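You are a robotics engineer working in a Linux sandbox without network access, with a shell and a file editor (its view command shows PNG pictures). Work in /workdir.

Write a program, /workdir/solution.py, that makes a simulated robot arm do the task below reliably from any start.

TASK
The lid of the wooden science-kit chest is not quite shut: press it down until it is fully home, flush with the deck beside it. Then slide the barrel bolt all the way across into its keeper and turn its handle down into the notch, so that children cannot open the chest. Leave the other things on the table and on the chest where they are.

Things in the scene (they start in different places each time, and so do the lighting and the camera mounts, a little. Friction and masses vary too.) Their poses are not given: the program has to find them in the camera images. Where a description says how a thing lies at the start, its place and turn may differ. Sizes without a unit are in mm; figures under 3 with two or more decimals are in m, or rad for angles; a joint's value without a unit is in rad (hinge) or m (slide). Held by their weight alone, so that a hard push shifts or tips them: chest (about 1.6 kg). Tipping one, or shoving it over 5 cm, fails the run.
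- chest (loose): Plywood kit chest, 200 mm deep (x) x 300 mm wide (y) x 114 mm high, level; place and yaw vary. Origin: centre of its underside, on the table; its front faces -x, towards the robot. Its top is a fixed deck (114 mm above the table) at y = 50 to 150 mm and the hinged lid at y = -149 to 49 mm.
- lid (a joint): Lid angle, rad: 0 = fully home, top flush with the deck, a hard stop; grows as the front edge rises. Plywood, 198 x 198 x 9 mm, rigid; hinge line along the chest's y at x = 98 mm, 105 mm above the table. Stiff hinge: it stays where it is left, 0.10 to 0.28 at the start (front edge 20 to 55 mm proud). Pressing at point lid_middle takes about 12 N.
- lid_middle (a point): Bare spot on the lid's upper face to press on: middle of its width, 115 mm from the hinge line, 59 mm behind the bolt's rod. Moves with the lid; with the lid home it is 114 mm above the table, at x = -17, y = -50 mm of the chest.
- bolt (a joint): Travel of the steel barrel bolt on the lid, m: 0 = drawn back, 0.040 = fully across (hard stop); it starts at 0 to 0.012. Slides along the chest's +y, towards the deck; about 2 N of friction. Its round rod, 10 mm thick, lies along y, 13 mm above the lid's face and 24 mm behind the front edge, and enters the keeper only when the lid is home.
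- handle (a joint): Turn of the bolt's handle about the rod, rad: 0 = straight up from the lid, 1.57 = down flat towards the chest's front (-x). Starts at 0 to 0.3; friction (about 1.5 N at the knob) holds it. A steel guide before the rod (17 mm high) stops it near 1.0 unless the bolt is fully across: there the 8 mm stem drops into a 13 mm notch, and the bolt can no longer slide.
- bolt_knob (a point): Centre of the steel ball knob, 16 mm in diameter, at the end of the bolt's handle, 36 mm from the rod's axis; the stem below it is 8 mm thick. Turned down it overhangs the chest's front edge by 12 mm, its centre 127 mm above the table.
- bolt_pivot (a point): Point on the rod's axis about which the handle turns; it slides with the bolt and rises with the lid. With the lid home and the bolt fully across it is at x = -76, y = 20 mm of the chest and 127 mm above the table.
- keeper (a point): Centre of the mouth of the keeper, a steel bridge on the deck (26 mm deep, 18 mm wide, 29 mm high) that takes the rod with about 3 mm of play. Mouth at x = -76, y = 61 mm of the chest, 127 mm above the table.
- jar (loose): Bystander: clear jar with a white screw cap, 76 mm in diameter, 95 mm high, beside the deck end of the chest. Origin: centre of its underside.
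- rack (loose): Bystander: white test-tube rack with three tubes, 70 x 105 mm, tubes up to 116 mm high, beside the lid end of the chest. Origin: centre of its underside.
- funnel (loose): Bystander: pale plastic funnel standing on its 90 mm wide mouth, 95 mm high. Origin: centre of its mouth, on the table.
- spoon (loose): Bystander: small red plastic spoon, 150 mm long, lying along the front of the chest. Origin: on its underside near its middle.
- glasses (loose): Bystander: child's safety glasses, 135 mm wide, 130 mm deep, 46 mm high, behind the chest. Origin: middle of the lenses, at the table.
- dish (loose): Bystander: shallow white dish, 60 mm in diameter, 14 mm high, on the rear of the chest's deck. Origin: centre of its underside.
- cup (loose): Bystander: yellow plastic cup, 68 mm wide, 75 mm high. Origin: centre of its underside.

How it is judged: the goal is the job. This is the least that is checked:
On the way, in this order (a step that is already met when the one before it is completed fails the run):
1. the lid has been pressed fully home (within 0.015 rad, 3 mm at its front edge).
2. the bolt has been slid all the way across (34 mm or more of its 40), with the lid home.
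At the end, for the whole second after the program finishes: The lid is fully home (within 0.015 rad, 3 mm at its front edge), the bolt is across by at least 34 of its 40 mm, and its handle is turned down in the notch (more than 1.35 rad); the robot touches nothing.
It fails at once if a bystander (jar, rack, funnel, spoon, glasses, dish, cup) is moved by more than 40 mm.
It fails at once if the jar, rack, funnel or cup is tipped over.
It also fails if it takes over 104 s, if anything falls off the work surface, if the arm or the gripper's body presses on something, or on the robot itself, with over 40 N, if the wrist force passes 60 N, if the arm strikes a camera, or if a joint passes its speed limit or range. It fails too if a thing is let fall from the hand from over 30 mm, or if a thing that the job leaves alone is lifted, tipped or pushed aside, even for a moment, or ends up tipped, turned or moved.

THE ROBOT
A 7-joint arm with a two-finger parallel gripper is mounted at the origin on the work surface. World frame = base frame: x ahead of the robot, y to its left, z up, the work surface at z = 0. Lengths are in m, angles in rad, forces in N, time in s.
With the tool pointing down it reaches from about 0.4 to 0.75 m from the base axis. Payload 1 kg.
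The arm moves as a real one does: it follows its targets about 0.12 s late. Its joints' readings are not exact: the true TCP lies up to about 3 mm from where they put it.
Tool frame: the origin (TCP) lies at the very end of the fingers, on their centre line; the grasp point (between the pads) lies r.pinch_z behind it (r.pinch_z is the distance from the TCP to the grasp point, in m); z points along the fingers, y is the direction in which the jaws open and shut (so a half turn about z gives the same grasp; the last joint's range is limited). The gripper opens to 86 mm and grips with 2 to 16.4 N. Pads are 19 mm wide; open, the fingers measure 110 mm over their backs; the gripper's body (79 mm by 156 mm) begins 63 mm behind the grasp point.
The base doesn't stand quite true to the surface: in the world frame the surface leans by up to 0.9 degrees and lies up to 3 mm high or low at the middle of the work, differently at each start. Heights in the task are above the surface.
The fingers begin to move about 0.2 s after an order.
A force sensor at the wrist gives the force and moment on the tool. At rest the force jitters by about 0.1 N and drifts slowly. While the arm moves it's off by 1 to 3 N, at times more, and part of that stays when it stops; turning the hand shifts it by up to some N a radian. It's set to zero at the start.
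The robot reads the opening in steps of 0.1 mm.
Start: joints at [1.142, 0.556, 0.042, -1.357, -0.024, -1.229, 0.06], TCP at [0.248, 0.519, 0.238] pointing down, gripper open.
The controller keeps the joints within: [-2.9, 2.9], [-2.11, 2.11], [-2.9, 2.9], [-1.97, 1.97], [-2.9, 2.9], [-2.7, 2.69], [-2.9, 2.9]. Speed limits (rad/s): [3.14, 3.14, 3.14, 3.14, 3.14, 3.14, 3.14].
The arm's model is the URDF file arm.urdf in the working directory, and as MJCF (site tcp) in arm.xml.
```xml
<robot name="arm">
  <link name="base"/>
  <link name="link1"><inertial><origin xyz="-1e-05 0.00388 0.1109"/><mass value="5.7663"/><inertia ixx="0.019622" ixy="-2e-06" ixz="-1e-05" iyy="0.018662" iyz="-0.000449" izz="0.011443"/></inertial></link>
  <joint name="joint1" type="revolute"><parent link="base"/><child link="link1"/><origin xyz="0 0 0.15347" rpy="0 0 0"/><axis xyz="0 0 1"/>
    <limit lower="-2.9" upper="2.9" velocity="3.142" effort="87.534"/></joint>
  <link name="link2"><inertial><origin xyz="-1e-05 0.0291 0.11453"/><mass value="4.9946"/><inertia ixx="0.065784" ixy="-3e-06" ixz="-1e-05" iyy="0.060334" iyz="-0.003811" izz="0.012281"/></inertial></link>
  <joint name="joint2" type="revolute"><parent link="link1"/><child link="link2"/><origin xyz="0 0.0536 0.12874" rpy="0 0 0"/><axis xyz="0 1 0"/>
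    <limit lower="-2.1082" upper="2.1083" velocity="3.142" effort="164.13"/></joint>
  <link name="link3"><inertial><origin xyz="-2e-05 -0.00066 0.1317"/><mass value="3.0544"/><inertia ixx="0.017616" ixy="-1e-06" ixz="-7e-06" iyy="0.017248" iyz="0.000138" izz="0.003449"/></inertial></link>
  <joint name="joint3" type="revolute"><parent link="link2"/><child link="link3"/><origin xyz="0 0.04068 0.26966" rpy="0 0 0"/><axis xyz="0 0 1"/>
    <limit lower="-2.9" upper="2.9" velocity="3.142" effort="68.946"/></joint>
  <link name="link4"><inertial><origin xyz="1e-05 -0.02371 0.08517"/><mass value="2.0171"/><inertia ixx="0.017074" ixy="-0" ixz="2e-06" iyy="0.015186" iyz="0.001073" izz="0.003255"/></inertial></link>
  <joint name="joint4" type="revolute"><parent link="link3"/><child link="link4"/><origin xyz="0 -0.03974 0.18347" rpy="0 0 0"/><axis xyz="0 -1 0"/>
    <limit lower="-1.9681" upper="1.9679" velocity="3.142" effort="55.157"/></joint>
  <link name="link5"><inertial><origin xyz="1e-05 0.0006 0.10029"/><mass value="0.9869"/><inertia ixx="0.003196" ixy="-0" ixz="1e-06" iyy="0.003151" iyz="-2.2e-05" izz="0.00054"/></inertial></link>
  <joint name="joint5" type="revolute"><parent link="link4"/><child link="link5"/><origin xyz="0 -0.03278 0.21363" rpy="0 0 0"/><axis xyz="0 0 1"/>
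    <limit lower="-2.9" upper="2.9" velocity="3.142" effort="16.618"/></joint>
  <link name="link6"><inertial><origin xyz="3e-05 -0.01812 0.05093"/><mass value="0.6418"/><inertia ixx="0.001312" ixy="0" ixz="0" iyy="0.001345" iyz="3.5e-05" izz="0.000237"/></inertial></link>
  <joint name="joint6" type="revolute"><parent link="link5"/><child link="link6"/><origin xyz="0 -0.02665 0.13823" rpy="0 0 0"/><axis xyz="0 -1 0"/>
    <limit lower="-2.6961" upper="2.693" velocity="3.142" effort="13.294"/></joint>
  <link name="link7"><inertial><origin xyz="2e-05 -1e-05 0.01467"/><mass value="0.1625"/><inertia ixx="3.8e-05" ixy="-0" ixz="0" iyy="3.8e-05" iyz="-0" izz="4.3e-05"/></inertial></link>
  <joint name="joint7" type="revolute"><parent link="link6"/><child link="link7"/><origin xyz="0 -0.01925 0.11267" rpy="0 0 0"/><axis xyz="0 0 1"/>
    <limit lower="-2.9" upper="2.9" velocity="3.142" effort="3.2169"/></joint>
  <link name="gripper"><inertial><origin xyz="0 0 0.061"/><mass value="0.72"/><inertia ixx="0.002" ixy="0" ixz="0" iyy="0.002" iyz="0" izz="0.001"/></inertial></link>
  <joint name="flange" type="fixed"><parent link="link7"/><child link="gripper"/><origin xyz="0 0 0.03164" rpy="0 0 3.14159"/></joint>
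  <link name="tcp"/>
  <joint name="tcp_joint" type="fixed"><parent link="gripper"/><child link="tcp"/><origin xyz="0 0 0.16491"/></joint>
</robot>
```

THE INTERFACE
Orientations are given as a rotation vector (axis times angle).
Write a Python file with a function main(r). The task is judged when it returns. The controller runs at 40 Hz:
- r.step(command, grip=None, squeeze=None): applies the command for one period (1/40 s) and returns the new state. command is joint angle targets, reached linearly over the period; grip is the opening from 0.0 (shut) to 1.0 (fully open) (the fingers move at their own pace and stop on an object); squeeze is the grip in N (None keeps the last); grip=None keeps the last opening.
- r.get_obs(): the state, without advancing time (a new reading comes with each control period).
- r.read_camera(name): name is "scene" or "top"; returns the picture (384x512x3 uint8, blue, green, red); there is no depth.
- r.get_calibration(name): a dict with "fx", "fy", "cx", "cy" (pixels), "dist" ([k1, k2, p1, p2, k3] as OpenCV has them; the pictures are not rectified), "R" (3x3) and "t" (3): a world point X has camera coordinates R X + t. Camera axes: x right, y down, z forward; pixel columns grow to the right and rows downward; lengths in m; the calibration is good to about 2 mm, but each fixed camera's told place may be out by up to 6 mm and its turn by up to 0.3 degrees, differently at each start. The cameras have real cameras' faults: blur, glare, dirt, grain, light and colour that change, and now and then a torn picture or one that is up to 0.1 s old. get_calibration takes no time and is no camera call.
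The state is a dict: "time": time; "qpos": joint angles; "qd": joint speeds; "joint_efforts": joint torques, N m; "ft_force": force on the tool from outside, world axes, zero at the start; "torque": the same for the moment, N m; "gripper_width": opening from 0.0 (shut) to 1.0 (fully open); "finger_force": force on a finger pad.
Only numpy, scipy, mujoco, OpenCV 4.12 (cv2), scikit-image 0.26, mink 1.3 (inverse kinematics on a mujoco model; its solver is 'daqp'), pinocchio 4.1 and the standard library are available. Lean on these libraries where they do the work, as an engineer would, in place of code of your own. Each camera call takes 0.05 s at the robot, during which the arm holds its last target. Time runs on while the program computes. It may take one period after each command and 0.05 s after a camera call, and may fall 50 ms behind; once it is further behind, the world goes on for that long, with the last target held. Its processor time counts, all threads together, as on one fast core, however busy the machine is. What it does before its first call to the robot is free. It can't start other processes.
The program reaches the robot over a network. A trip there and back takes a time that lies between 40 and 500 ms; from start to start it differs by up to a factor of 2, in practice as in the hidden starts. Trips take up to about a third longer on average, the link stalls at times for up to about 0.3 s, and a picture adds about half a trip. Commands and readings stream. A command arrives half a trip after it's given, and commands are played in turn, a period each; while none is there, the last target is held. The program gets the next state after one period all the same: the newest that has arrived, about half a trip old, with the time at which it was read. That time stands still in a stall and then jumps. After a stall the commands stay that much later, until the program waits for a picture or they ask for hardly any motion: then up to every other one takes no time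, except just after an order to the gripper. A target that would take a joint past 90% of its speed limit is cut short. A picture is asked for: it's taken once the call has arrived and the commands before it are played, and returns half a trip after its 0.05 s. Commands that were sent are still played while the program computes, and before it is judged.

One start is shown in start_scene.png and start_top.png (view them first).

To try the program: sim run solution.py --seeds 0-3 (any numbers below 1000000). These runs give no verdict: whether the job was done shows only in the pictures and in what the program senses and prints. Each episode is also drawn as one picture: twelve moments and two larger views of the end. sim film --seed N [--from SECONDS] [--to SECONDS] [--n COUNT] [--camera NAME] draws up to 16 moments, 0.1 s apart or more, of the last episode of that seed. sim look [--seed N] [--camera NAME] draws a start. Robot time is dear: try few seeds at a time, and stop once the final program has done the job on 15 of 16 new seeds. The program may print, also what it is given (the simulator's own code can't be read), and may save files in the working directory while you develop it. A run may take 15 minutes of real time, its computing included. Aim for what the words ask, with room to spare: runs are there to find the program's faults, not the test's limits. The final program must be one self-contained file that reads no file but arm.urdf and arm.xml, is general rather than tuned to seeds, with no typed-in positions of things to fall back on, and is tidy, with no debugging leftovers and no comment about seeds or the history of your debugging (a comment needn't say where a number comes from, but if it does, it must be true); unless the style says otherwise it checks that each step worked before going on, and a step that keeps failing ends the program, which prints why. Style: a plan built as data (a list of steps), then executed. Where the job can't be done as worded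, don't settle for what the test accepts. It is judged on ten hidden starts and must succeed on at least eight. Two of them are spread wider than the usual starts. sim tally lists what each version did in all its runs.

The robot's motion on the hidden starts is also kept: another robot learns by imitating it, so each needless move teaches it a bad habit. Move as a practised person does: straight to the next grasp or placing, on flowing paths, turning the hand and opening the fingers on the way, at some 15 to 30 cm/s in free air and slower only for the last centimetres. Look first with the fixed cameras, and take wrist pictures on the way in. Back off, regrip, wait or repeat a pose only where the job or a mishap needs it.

View /workdir/start_scene.png

View /workdir/start_top.png

```bash
cd /workdir; ls -la; cat arm.xml; sim --help; nproc
```

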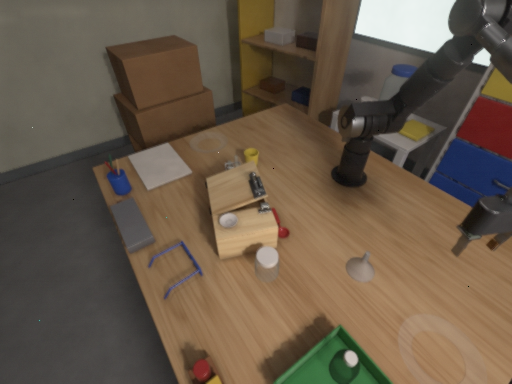

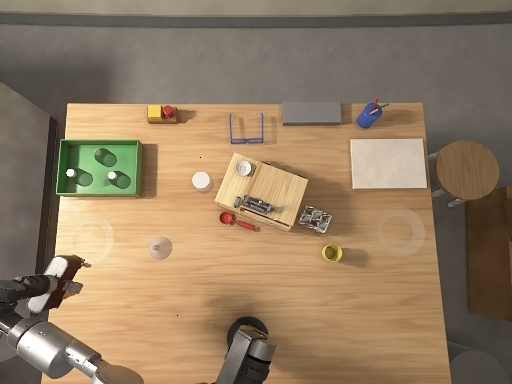

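```text
total 460
drwxr-xr-x  3 agent agent   4096 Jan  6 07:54 .
drwxr-xr-x 23 root  root    4096 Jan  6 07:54 ..
-rw-r--r--  1 agent agent   3485 Jan  1  1970 arm.urdf
-rw-r--r--  1 agent agent   2420 Jan  1  1970 arm.xml
drwxr-xr-x  2 agent agent   4096 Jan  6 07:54 pics
-rw-r--r--  1 agent agent 244430 Jan  1  1970 start_scene.png
-rw-r--r--  1 agent agent 202282 Jan  1  1970 start_top.png
<mujoco model="arm">
  <compiler angle="radian" eulerseq="XYZ"/>
  <worldbody>
    <body name="link1" pos="0 0 0.15347" euler="0 0 0">
      <joint name="joint1" axis="0 0 1" range="-2.9 2.9" armature="1.2"/>
      <inertial pos="-1e-05 0.00388 0.1109" mass="5.7663" fullinertia="0.019622 0.018662 0.011443 -2e-06 -1e-05 -0.000449"/>
      <body name="link2" pos="0 0.0536 0.12874" euler="0 0 0">
        <joint name="joint2" axis="0 1 0" range="-2.1082 2.1083" armature="2.99"/>
        <inertial pos="-1e-05 0.0291 0.11453" mass="4.9946" fullinertia="0.065784 0.060334 0.012281 -3e-06 -1e-05 -0.003811"/>
        <body name="link3" pos="0 0.04068 0.26966" euler="0 0 0">
          <joint name="joint3" axis="0 0 1" range="-2.9 2.9" armature="0.602"/>
          <inertial pos="-2e-05 -0.00066 0.1317" mass="3.0544" fullinertia="0.017616 0.017248 0.003449 -1e-06 -7e-06 0.000138"/>
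          <body name="link4" pos="0 -0.03974 0.18347" euler="0 0 0">
            <joint name="joint4" axis="0 -1 0" range="-1.9681 1.9679" armature="0.567"/>
            <inertial pos="1e-05 -0.02371 0.08517" mass="2.0171" fullinertia="0.017074 0.015186 0.003255 -0 2e-06 0.001073"/>
            <body name="link5" pos="0 -0.03278 0.21363" euler="0 0 0">
              <joint name="joint5" axis="0 0 1" range="-2.9 2.9" armature="0.107"/>
              <inertial pos="1e-05 0.0006 0.10029" mass="0.9869" fullinertia="0.003196 0.003151 0.00054 -0 1e-06 -2.2e-05"/>
              <body name="link6" pos="0 -0.02665 0.13823" euler="0 0 0">
                <joint name="joint6" axis="0 -1 0" range="-2.6961 2.693" armature="0.075"/>
                <inertial pos="3e-05 -0.01812 0.05093" mass="0.6418" fullinertia="0.001312 0.001345 0.000237 0 0 3.5e-05"/>
                <body name="link7" pos="0 -0.01925 0.11267" euler="0 0 0">
                  <joint name="joint7" axis="0 0 1" range="-2.9 2.9" armature="0.00458"/>
                  <inertial pos="2e-05 -1e-05 0.01467" mass="0.1625" fullinertia="3.8e-05 3.8e-05 4.3e-05 -0 0 -0"/>
                  <body name="gripper" pos="0 0 0.03164" euler="0 0 3.14159">
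                    <inertial pos="0 0 0.061" mass="0.72" diaginertia="0.002 0.002 0.001"/>
                    <site name="tcp" pos="0 0 0.16491"/>
                  </body>
                </body>
              </body>
            </body>
          </body>
        </body>
      </body>
    </body>
  </worldbody>
</mujoco>usage: sim [-h] {run,look,film,tally} ...

positional arguments:
  {run,look,film,tally}

options:
  -h, --help            show this help message and exit
4
```

```bash
cd /workdir; for c in run look film tally; do sim $c --help; done; ls pics; python -c "
import cv2
a=cv2.imread('start_scene.png');b=cv2.imread('start_top.png');print(a.shape)
A=cv2.resize(a[140:290,180:310],None,fx=6,fy=6,interpolation=cv2.INTER_CUBIC)
B=cv2.resize(b[120:270,200:340],None,fx=6,fy=6,interpolation=cv2.INTER_CUBIC)
cv2.imwrite('/tmp/z.png',cv2.hconcat([A,B]))"
```

View /tmp/z.png

```text
usage: sim run [-h] [--seeds SEEDS] [--film] program

positional arguments:
  program

options:
  -h, --help     show this help message and exit
  --seeds SEEDS
  --film
usage: sim look [-h] [--seed SEED] [--camera CAMERA]

options:
  -h, --help       show this help message and exit
  --seed SEED
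  --camera CAMERA
usage: sim film [-h] [--seed SEED] [--from START] [--to STOP] [--n N]
                [--camera CAMERA]

options:
  -h, --help       show this help message and exit
  --seed SEED
  --from START
  --to STOP
  --n N
  --camera CAMERA
usage: sim tally [-h] [program]

positional arguments:
  program

options:
  -h, --help  show this help message and exit
(384, 512, 3)
```

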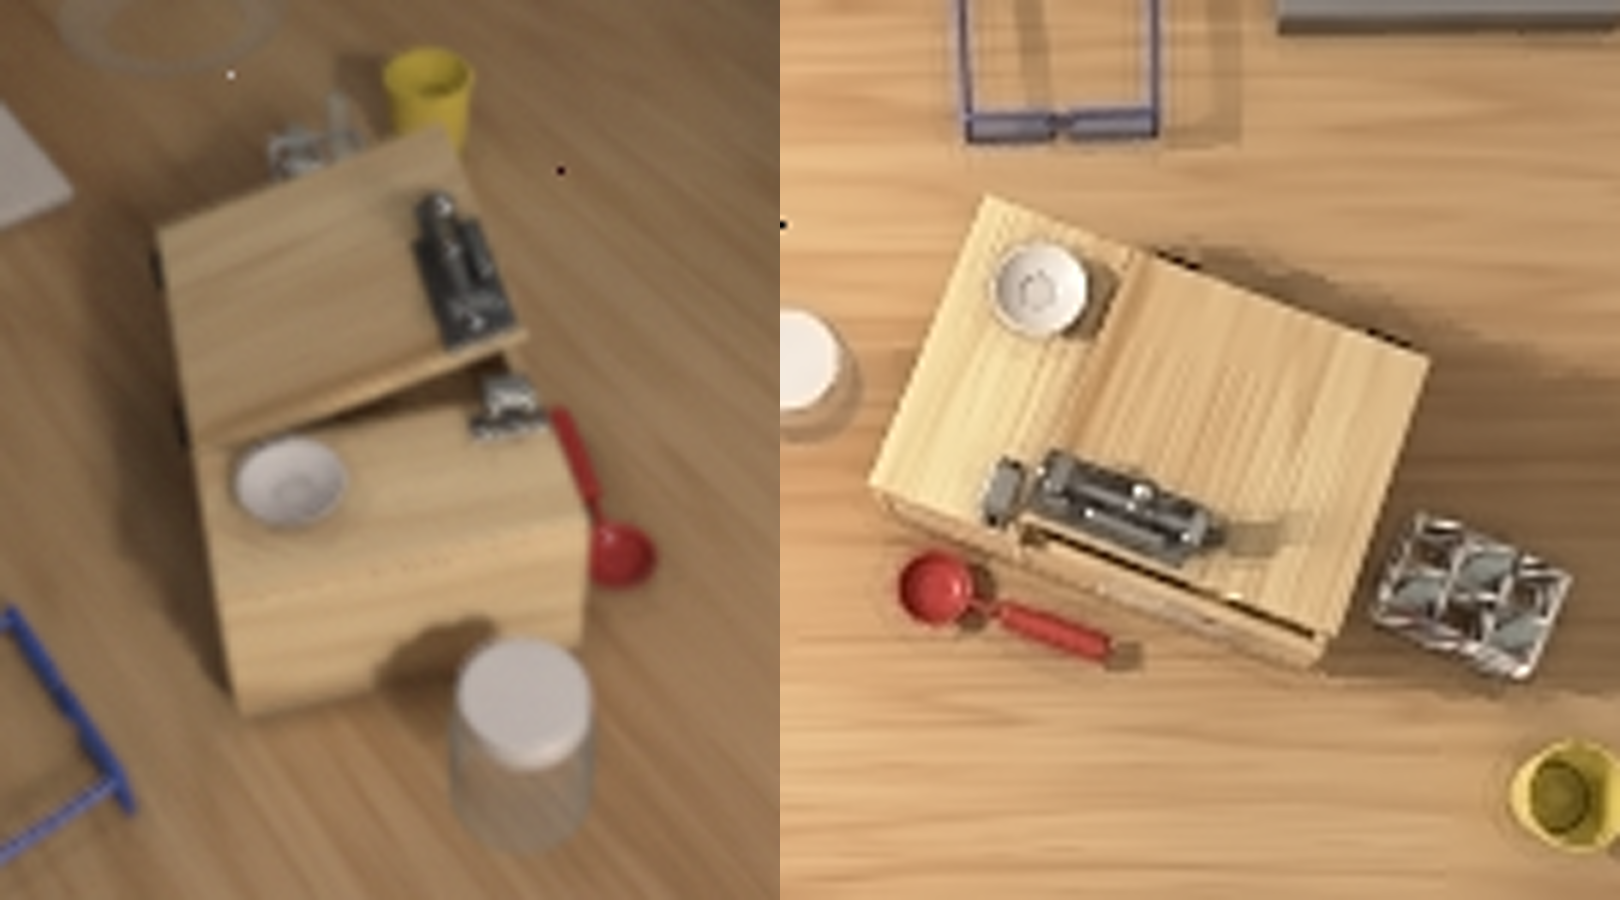

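```bash
cd /workdir; mkdir -p data; cat > cap.py <<'E'
import numpy as np, pickle, time, os
def main(r):
    o=r.get_obs(); print(o, r.pinch_z, [a for a in dir(r) if not a.startswith('_')])
    d={'cal':{n:r.get_calibration(n) for n in('scene','top')},'scene':[],'top':[]}
    for i in range(3):
        for n in('scene','top'):
            d[n].append(r.read_camera(n)); print(r.get_obs()['time'])
    print(d['cal'])
    pickle.dump(d,open('data/cap_%d.pkl'%(time.time()*1000),'wb'))
E
time sim run cap.py --seeds 0-1; ls data pics; sim look --seed 2; sim look --seed 2 --camera top
```

```text
seed 0: ran (3.94 s)
  peaks (forces smoothed over 0.04 s; joint_speed as a share of its limit): {'wrist_N': 0.12, 'joint_speed': 0.0}
  printed:
    {'time': 0.0, 'qpos': array([ 1.14159249,  0.55587414,  0.04360422, -1.3571481 , -0.02158507,
           -1.22931225,  0.06030341]), 'qd': array([-0.00790997, -0.00153278, -0.00523557,  0.00080572, -0.00125731,
            0.00389849,  0.0001824 ]), 'joint_efforts': array([-1.10288816e-01, -4.03601291e+01, -1.78887491e+00,  1.25364852e+01,
           -6.40282764e-01, -1.93601556e-02,  4.98244498e-02]), 'ft_force': array([0., 0., 0.]), 'torque': array([-0.00234568, -0.00151728, -0.00352828]), 'finger_force': 0.0, 'gripper_width': 0.9999532382511106} 0.0115 ['MotionError', 'get_calibration', 'get_obs', 'pinch_z', 'read_camera', 'step']
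    0.3
    0.7417
    1.2
    1.6333
    2.075
    2.5167
    {'scene': {'fx': 265.7422222222222, 'fy': 265.7422222222222, 'cx': 255.5, 'cy': 191.5, 'dist': array([ 0.001 , -0.0002,  0.    ,  0.    ,  0.    ]), 'R': array([[-0.83157712,  0.55525447,  0.01311346],
           [ 0.38935336,  0.59962777, -0.69917845],
           [-0.39608516, -0.57631503, -0.71482693]]), 't': array([ 0.4135898 , -0.08160626,  1.2269004 ])}, 'top': {'fx': 321.20000000000005, 'fy': 321.20000000000005, 'cx': 255.82, 'cy': 204.78000000000003, 'dist': array([0.0427, 0.    , 0.    , 0.    , 0.    ]), 'R': array([[-0.00731319, -0.99995214, -0.00649836],
           [-0.9871882 ,  0.00825538, -0.15934647],
           [ 0.15939249,  0.00524978, -0.98720133]]), 't': array([-0.03325021,  0.51639154,  1.20335504])}}
seed 1: ran (3.47 s)
  peaks (forces smoothed over 0.04 s; joint_speed as a share of its limit): {'wrist_N': 0.12, 'joint_speed': 0.0}
  printed:
    {'time': 0.0, 'qpos': array([ 1.14188074,  0.55587465,  0.04367093, -1.35715087, -0.02150296,
           -1.22940598,  0.06030084]), 'qd': array([-0.00830075, -0.00062256, -0.00179181,  0.0031207 , -0.00172085,
            0.00162106,  0.00072981]), 'joint_efforts': array([-4.24433336e-01, -3.99292416e+01, -1.75662027e+00,  1.26760848e+01,
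           -6.09251497e-01, -3.57482784e-02,  4.89029918e-02]), 'ft_force': array([0., 0., 0.]), 'torque': array([ 0.00348174, -0.00796607,  0.00235684]), 'finger_force': 0.0, 'gripper_width': 0.9999532382511106} 0.0115 ['MotionError', 'get_calibration', 'get_obs', 'pinch_z', 'read_camera', 'step']
    0.2667
    0.625
    0.9833
    1.3417
    1.7083
    2.0667
    {'scene': {'fx': 265.7422222222222, 'fy': 265.7422222222222, 'cx': 255.5, 'cy': 191.5, 'dist': array([ 0.001 , -0.0002,  0.    ,  0.    ,  0.    ]), 'R': array([[-0.81451169,  0.57994569,  0.01528696],
           [ 0.39739302,  0.57693342, -0.71360116],
           [-0.42266948, -0.57516156, -0.70038539]]), 't': array([ 0.40286253, -0.09784575,  1.19888226])}, 'top': {'fx': 321.20000000000005, 'fy': 321.20000000000005, 'cx': 255.82, 'cy': 204.78000000000003, 'dist': array([0.0427, 0.    , 0.    , 0.    , 0.    ]), 'R': array([[-1.99538985e-02, -9.99796305e-01, -3.03151720e-03],
           [-9.87564298e-01,  2.01825272e-02, -1.55914792e-01],
           [ 1.55944217e-01, -1.17289781e-04, -9.87765857e-01]]), 't': array([-0.01137162,  0.51365083,  1.22557424])}}
2 run
data:
cap_1799222171041.pkl
cap_1799222171411.pkl

pics:
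picture: /workdir/pics/look_1.png
picture: /workdir/pics/look_2.png

real	0m7.679s
user	0m0.038s
sys	0m0.008s
```

```bash
cd /workdir; cat > cap.py <<'E'
import numpy as np, pickle, time, os
def main(r):
    d={'cal':{n:r.get_calibration(n) for n in('scene','top')},'scene':[],'top':[]}
    for i in range(2):
        for n in('scene','top'):
            d[n].append(r.read_camera(n))
    f='data/cap_%d.pkl'%(time.time()*1e6)
    print(f)
    pickle.dump(d,open(f,'wb'))
E
sim run cap.py --seeds 2-15 > /tmp/o.txt; python - <<'E'
import re,os,glob
t=open('/tmp/o.txt').read()
for s,f in re.findall(r'seed (\d+):.*?(data/cap_\d+.pkl)',t,re.S): os.rename(f,'data/s%02d.pkl'%int(s))
import pickle
for f in glob.glob('data/cap_*'):
    d=pickle.load(open(f,'rb')); os.rename(f,'data/s%02d.pkl'%(0 if d['cal']['top']['t'][2]<1.21 else 1))
import cv2,numpy as np
for cam,(a,b,c,e) in dict(top=(100,280,170,370),scene=(120,300,140,340)).items():
    ims=[cv2.resize(pickle.load(open(f,'rb'))[cam][0][a:b,c:e],None,fx=2.2,fy=2.2,interpolation=cv2.INTER_CUBIC) for f in sorted(glob.glob('data/s*.pkl'))]
    cv2.imwrite('/tmp/%s.png'%cam,cv2.vconcat([cv2.hconcat(ims[i:i+4]) for i in range(0,16,4)]))
E
grep ran /tmp/o.txt; python -c "
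import cv2;print(cv2.imread('/workdir/pics/look_1.png').shape)"
```

View /tmp/top.png

View /tmp/scene.png

View /workdir/pics/look_1.png

```text
seed 2: ran (3.88 s)
seed 3: ran (3.28 s)
seed 4: ran (3.13 s)
seed 5: ran (3.11 s)
seed 6: ran (2.83 s)
seed 7: ran (3.11 s)
seed 8: ran (3.75 s)
seed 9: ran (3.33 s)
seed 10: ran (3.62 s)
seed 11: ran (3.43 s)
seed 12: ran (2.78 s)
seed 13: ran (3.13 s)
seed 14: ran (2.89 s)
seed 15: ran (3.18 s)
(384, 512, 3)
```

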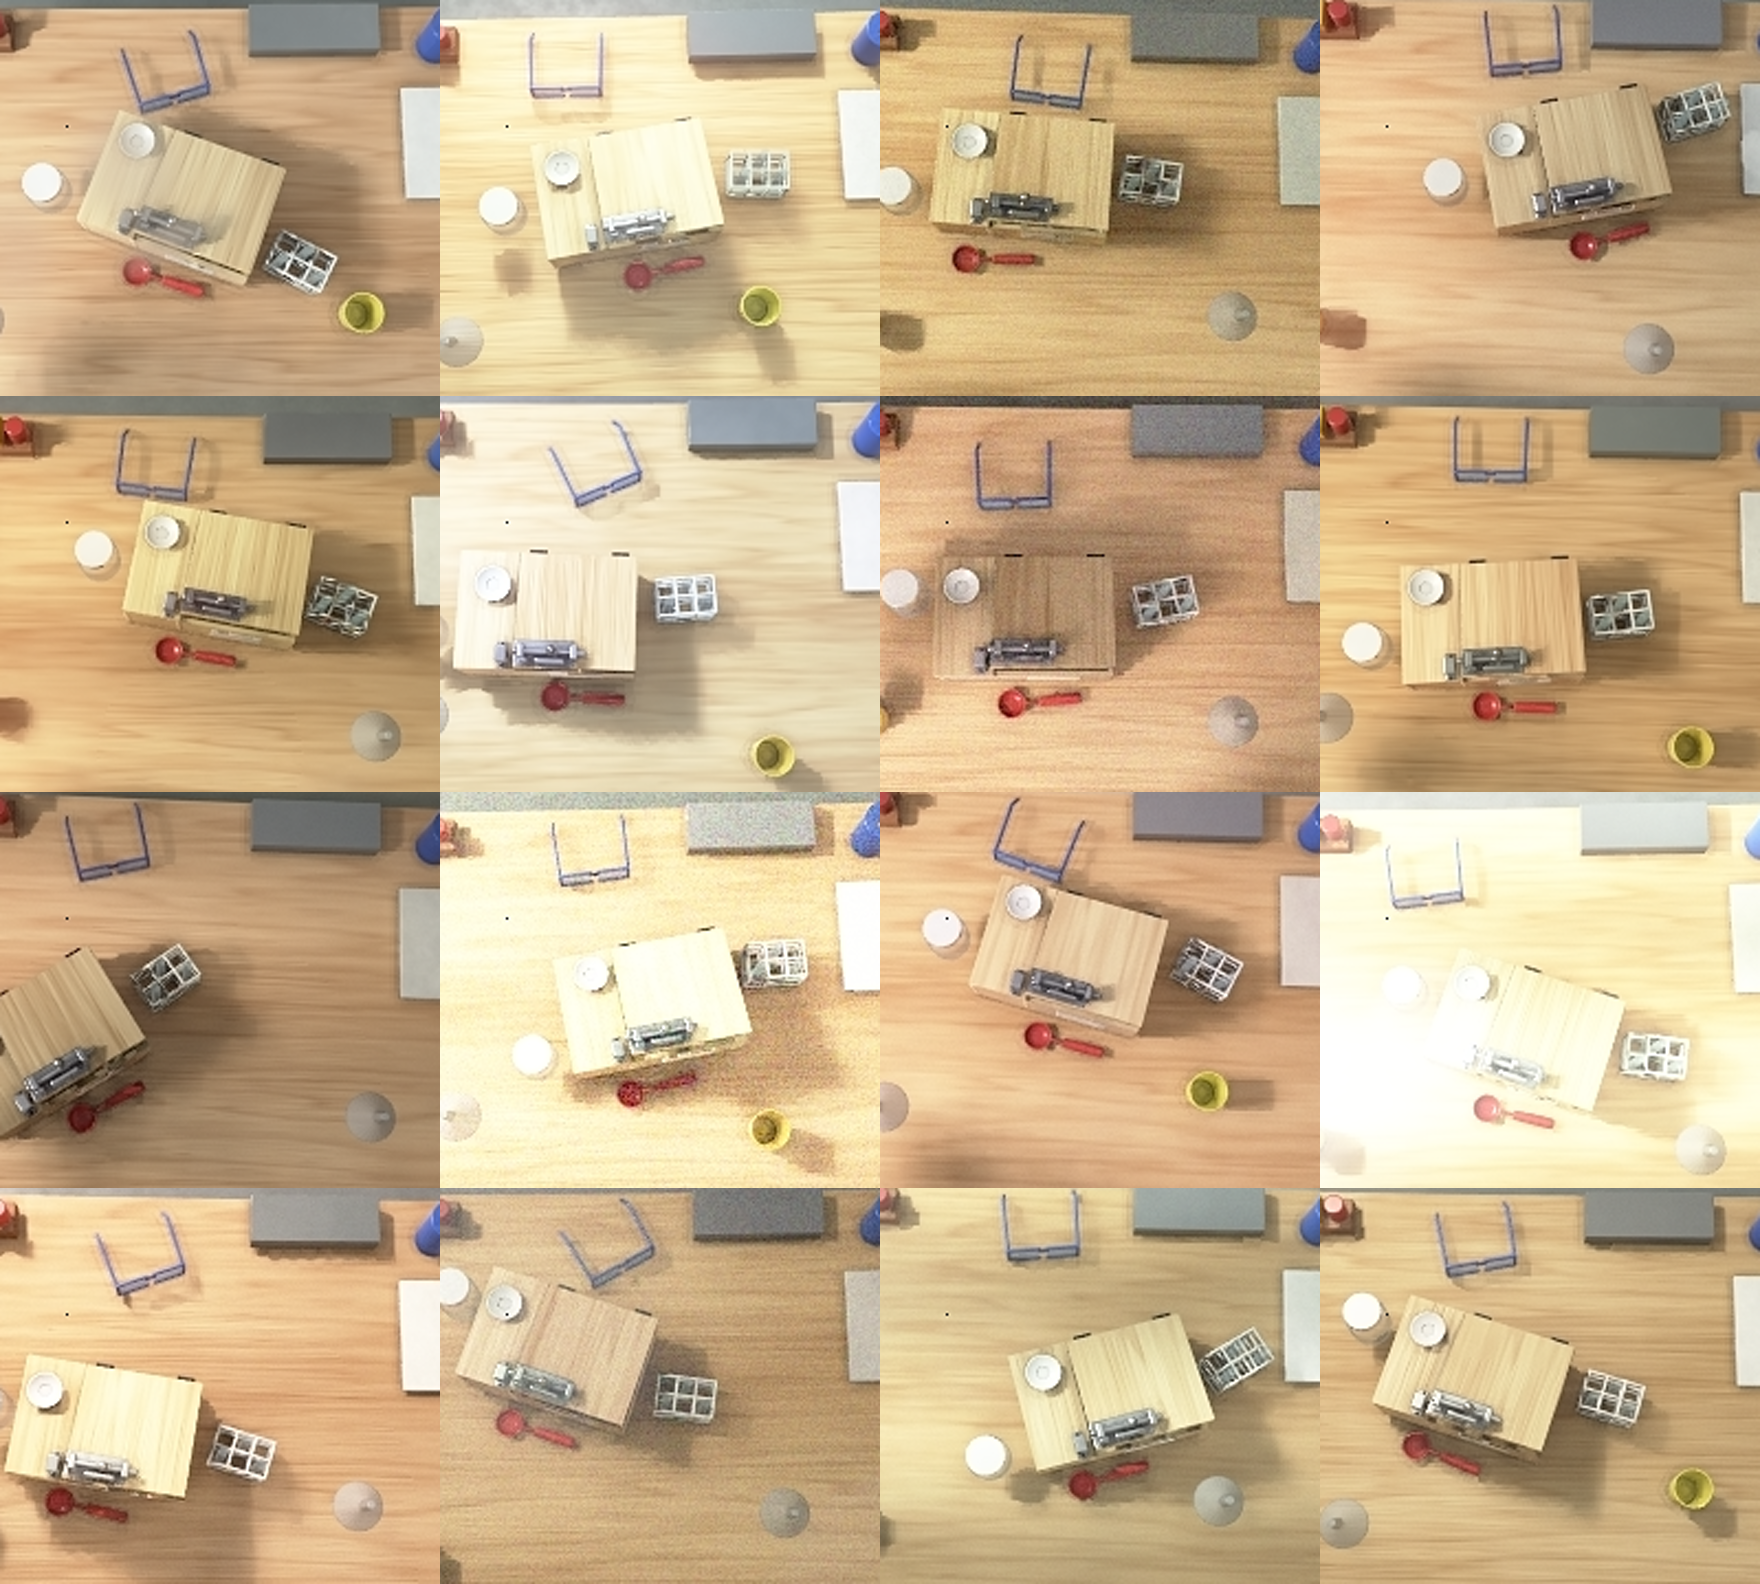

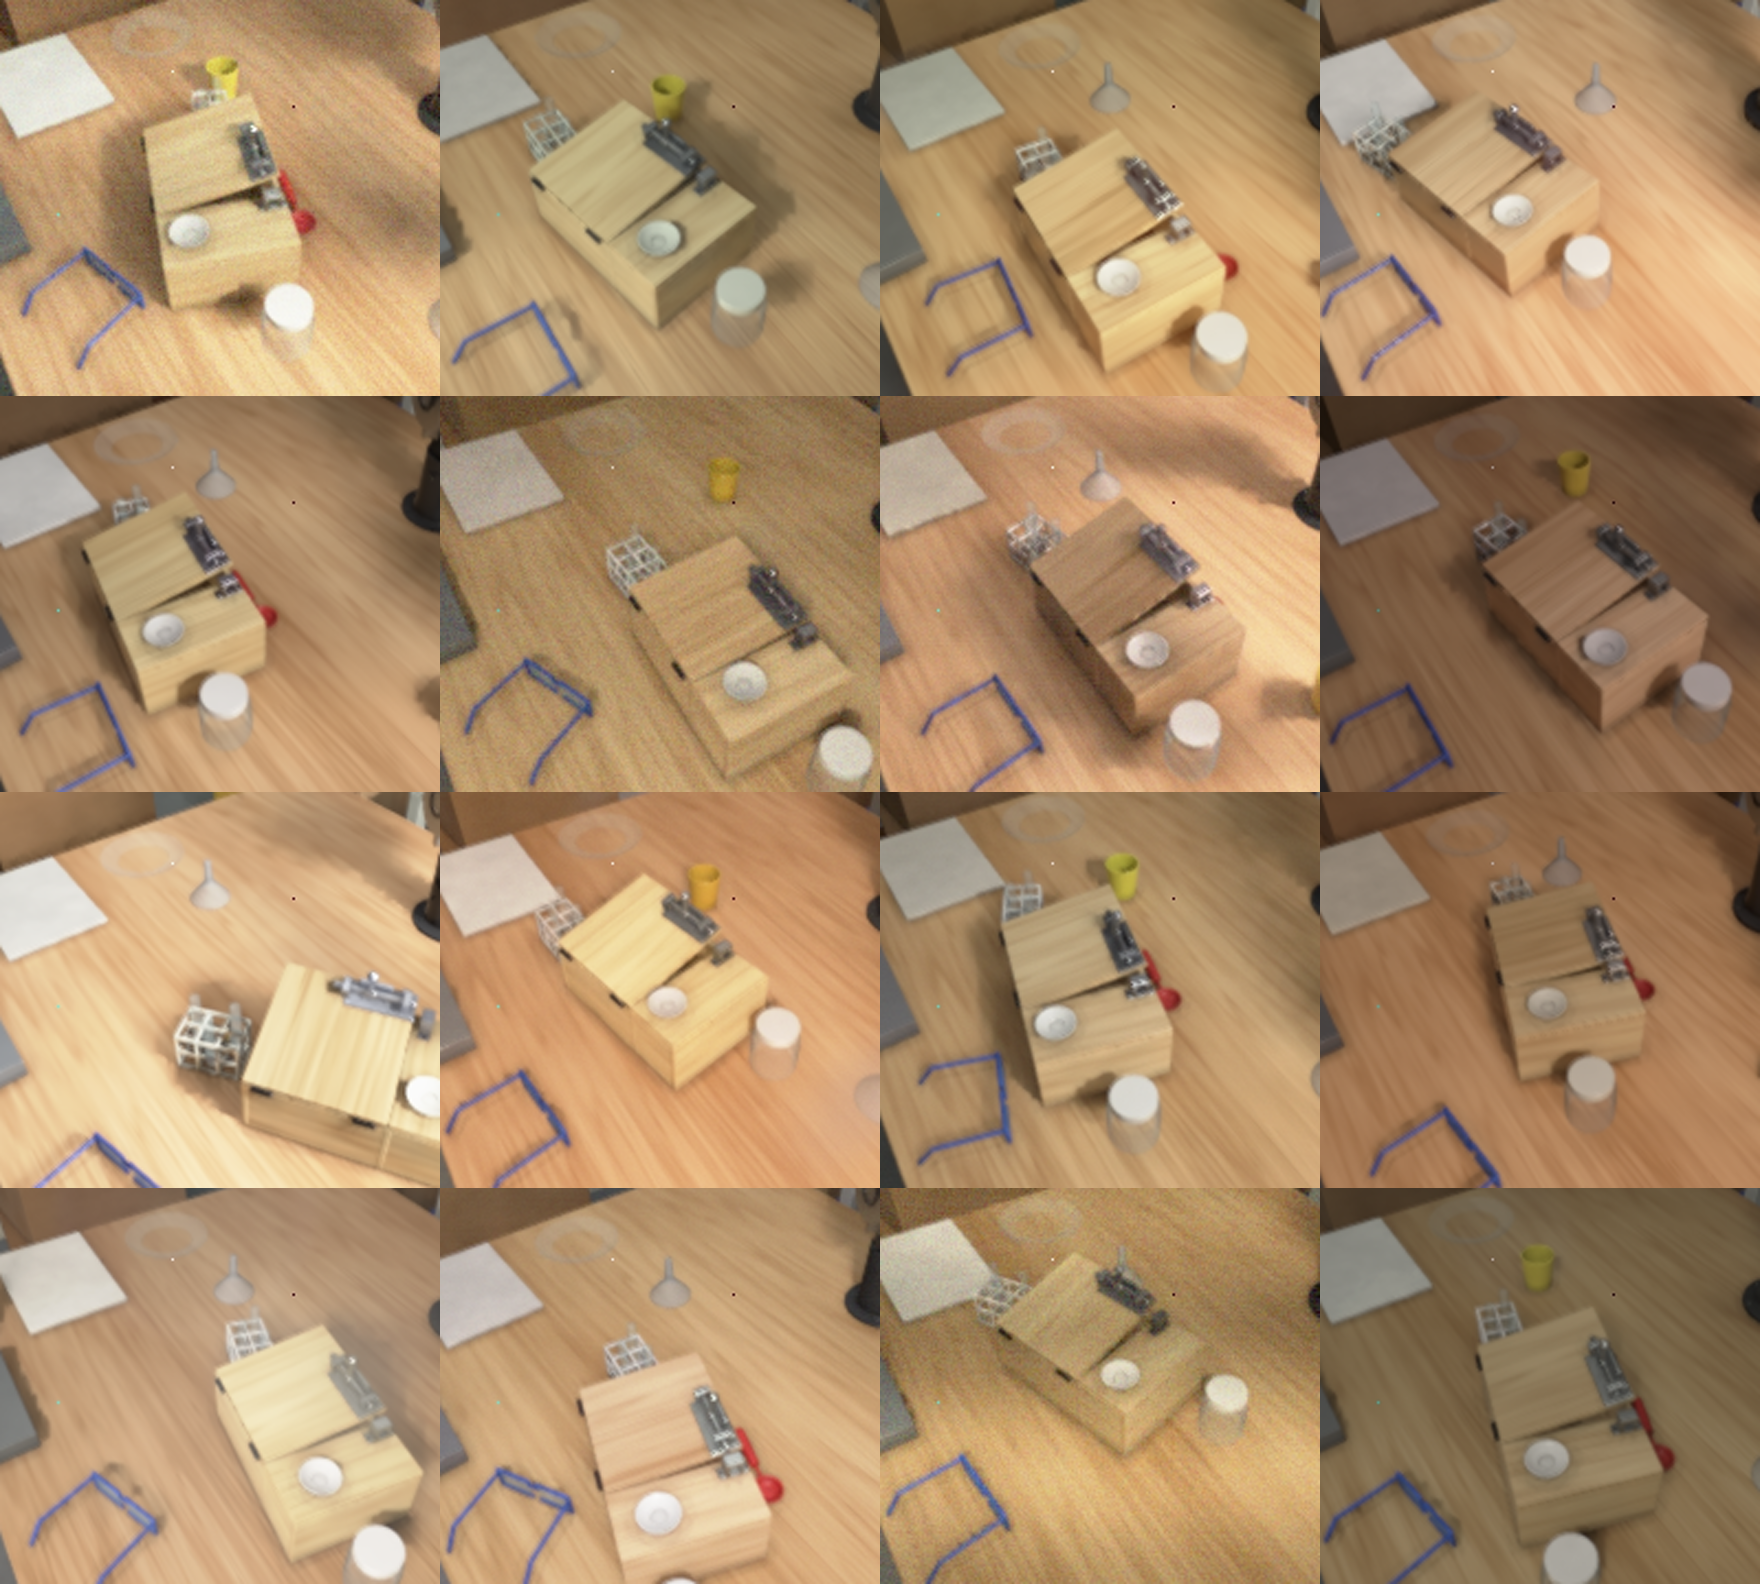

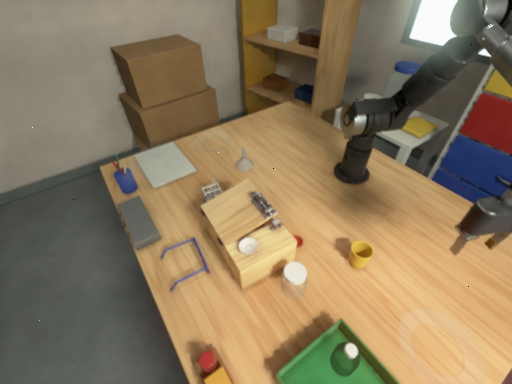

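```bash
cd /workdir; sim film --seed 0 --n 2; sim look --seed 0 --camera foo; sim film --seed 0 --camera foo; ls pics; python - <<'E'
import pickle,glob,cv2,numpy as np
for f in sorted(glob.glob('data/s*.pkl'))[:6]:
    d=pickle.load(open(f,'rb'))
    print([(-c['R'].T@c['t']).round(3) for c in d['cal'].values()])
ims=[]
for s,(u,v) in {4:(262,194),7:(246,220),10:(246,188),5:(212,217),8:(195,230),14:(278,209)}.items():
    d=pickle.load(open('data/s%02d.pkl'%s,'rb'))
    im=np.mean(d['top'],0).astype(np.uint8)
    ims.append(cv2.resize(im[v-20:v+20,u-30:u+30],None,fx=10,fy=10,interpolation=cv2.INTER_LANCZOS4))
cv2.imwrite('/tmp/z.png',cv2.vconcat([cv2.hconcat(ims[:3]),cv2.hconcat(ims[3:])]))
E
```

View /tmp/z.png

```text
picture: /workdir/pics/part_0_0.png
look_1.png
look_2.png
part_0_0.png
[array([0.862, 0.526, 0.815]), array([ 0.318, -0.044,  1.27 ])]
[array([0.874, 0.512, 0.764]), array([ 0.316, -0.022,  1.291])]
[array([0.879, 0.531, 0.799]), array([ 0.308, -0.019,  1.293])]
[array([0.868, 0.52 , 0.8  ]), array([ 0.305, -0.028,  1.29 ])]
[array([0.885, 0.551, 0.792]), array([ 0.312, -0.032,  1.297])]
[array([0.868, 0.511, 0.799]), array([ 0.31 , -0.027,  1.279])]
refused: cameras: scene, top
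refused: cameras: scene, top
```

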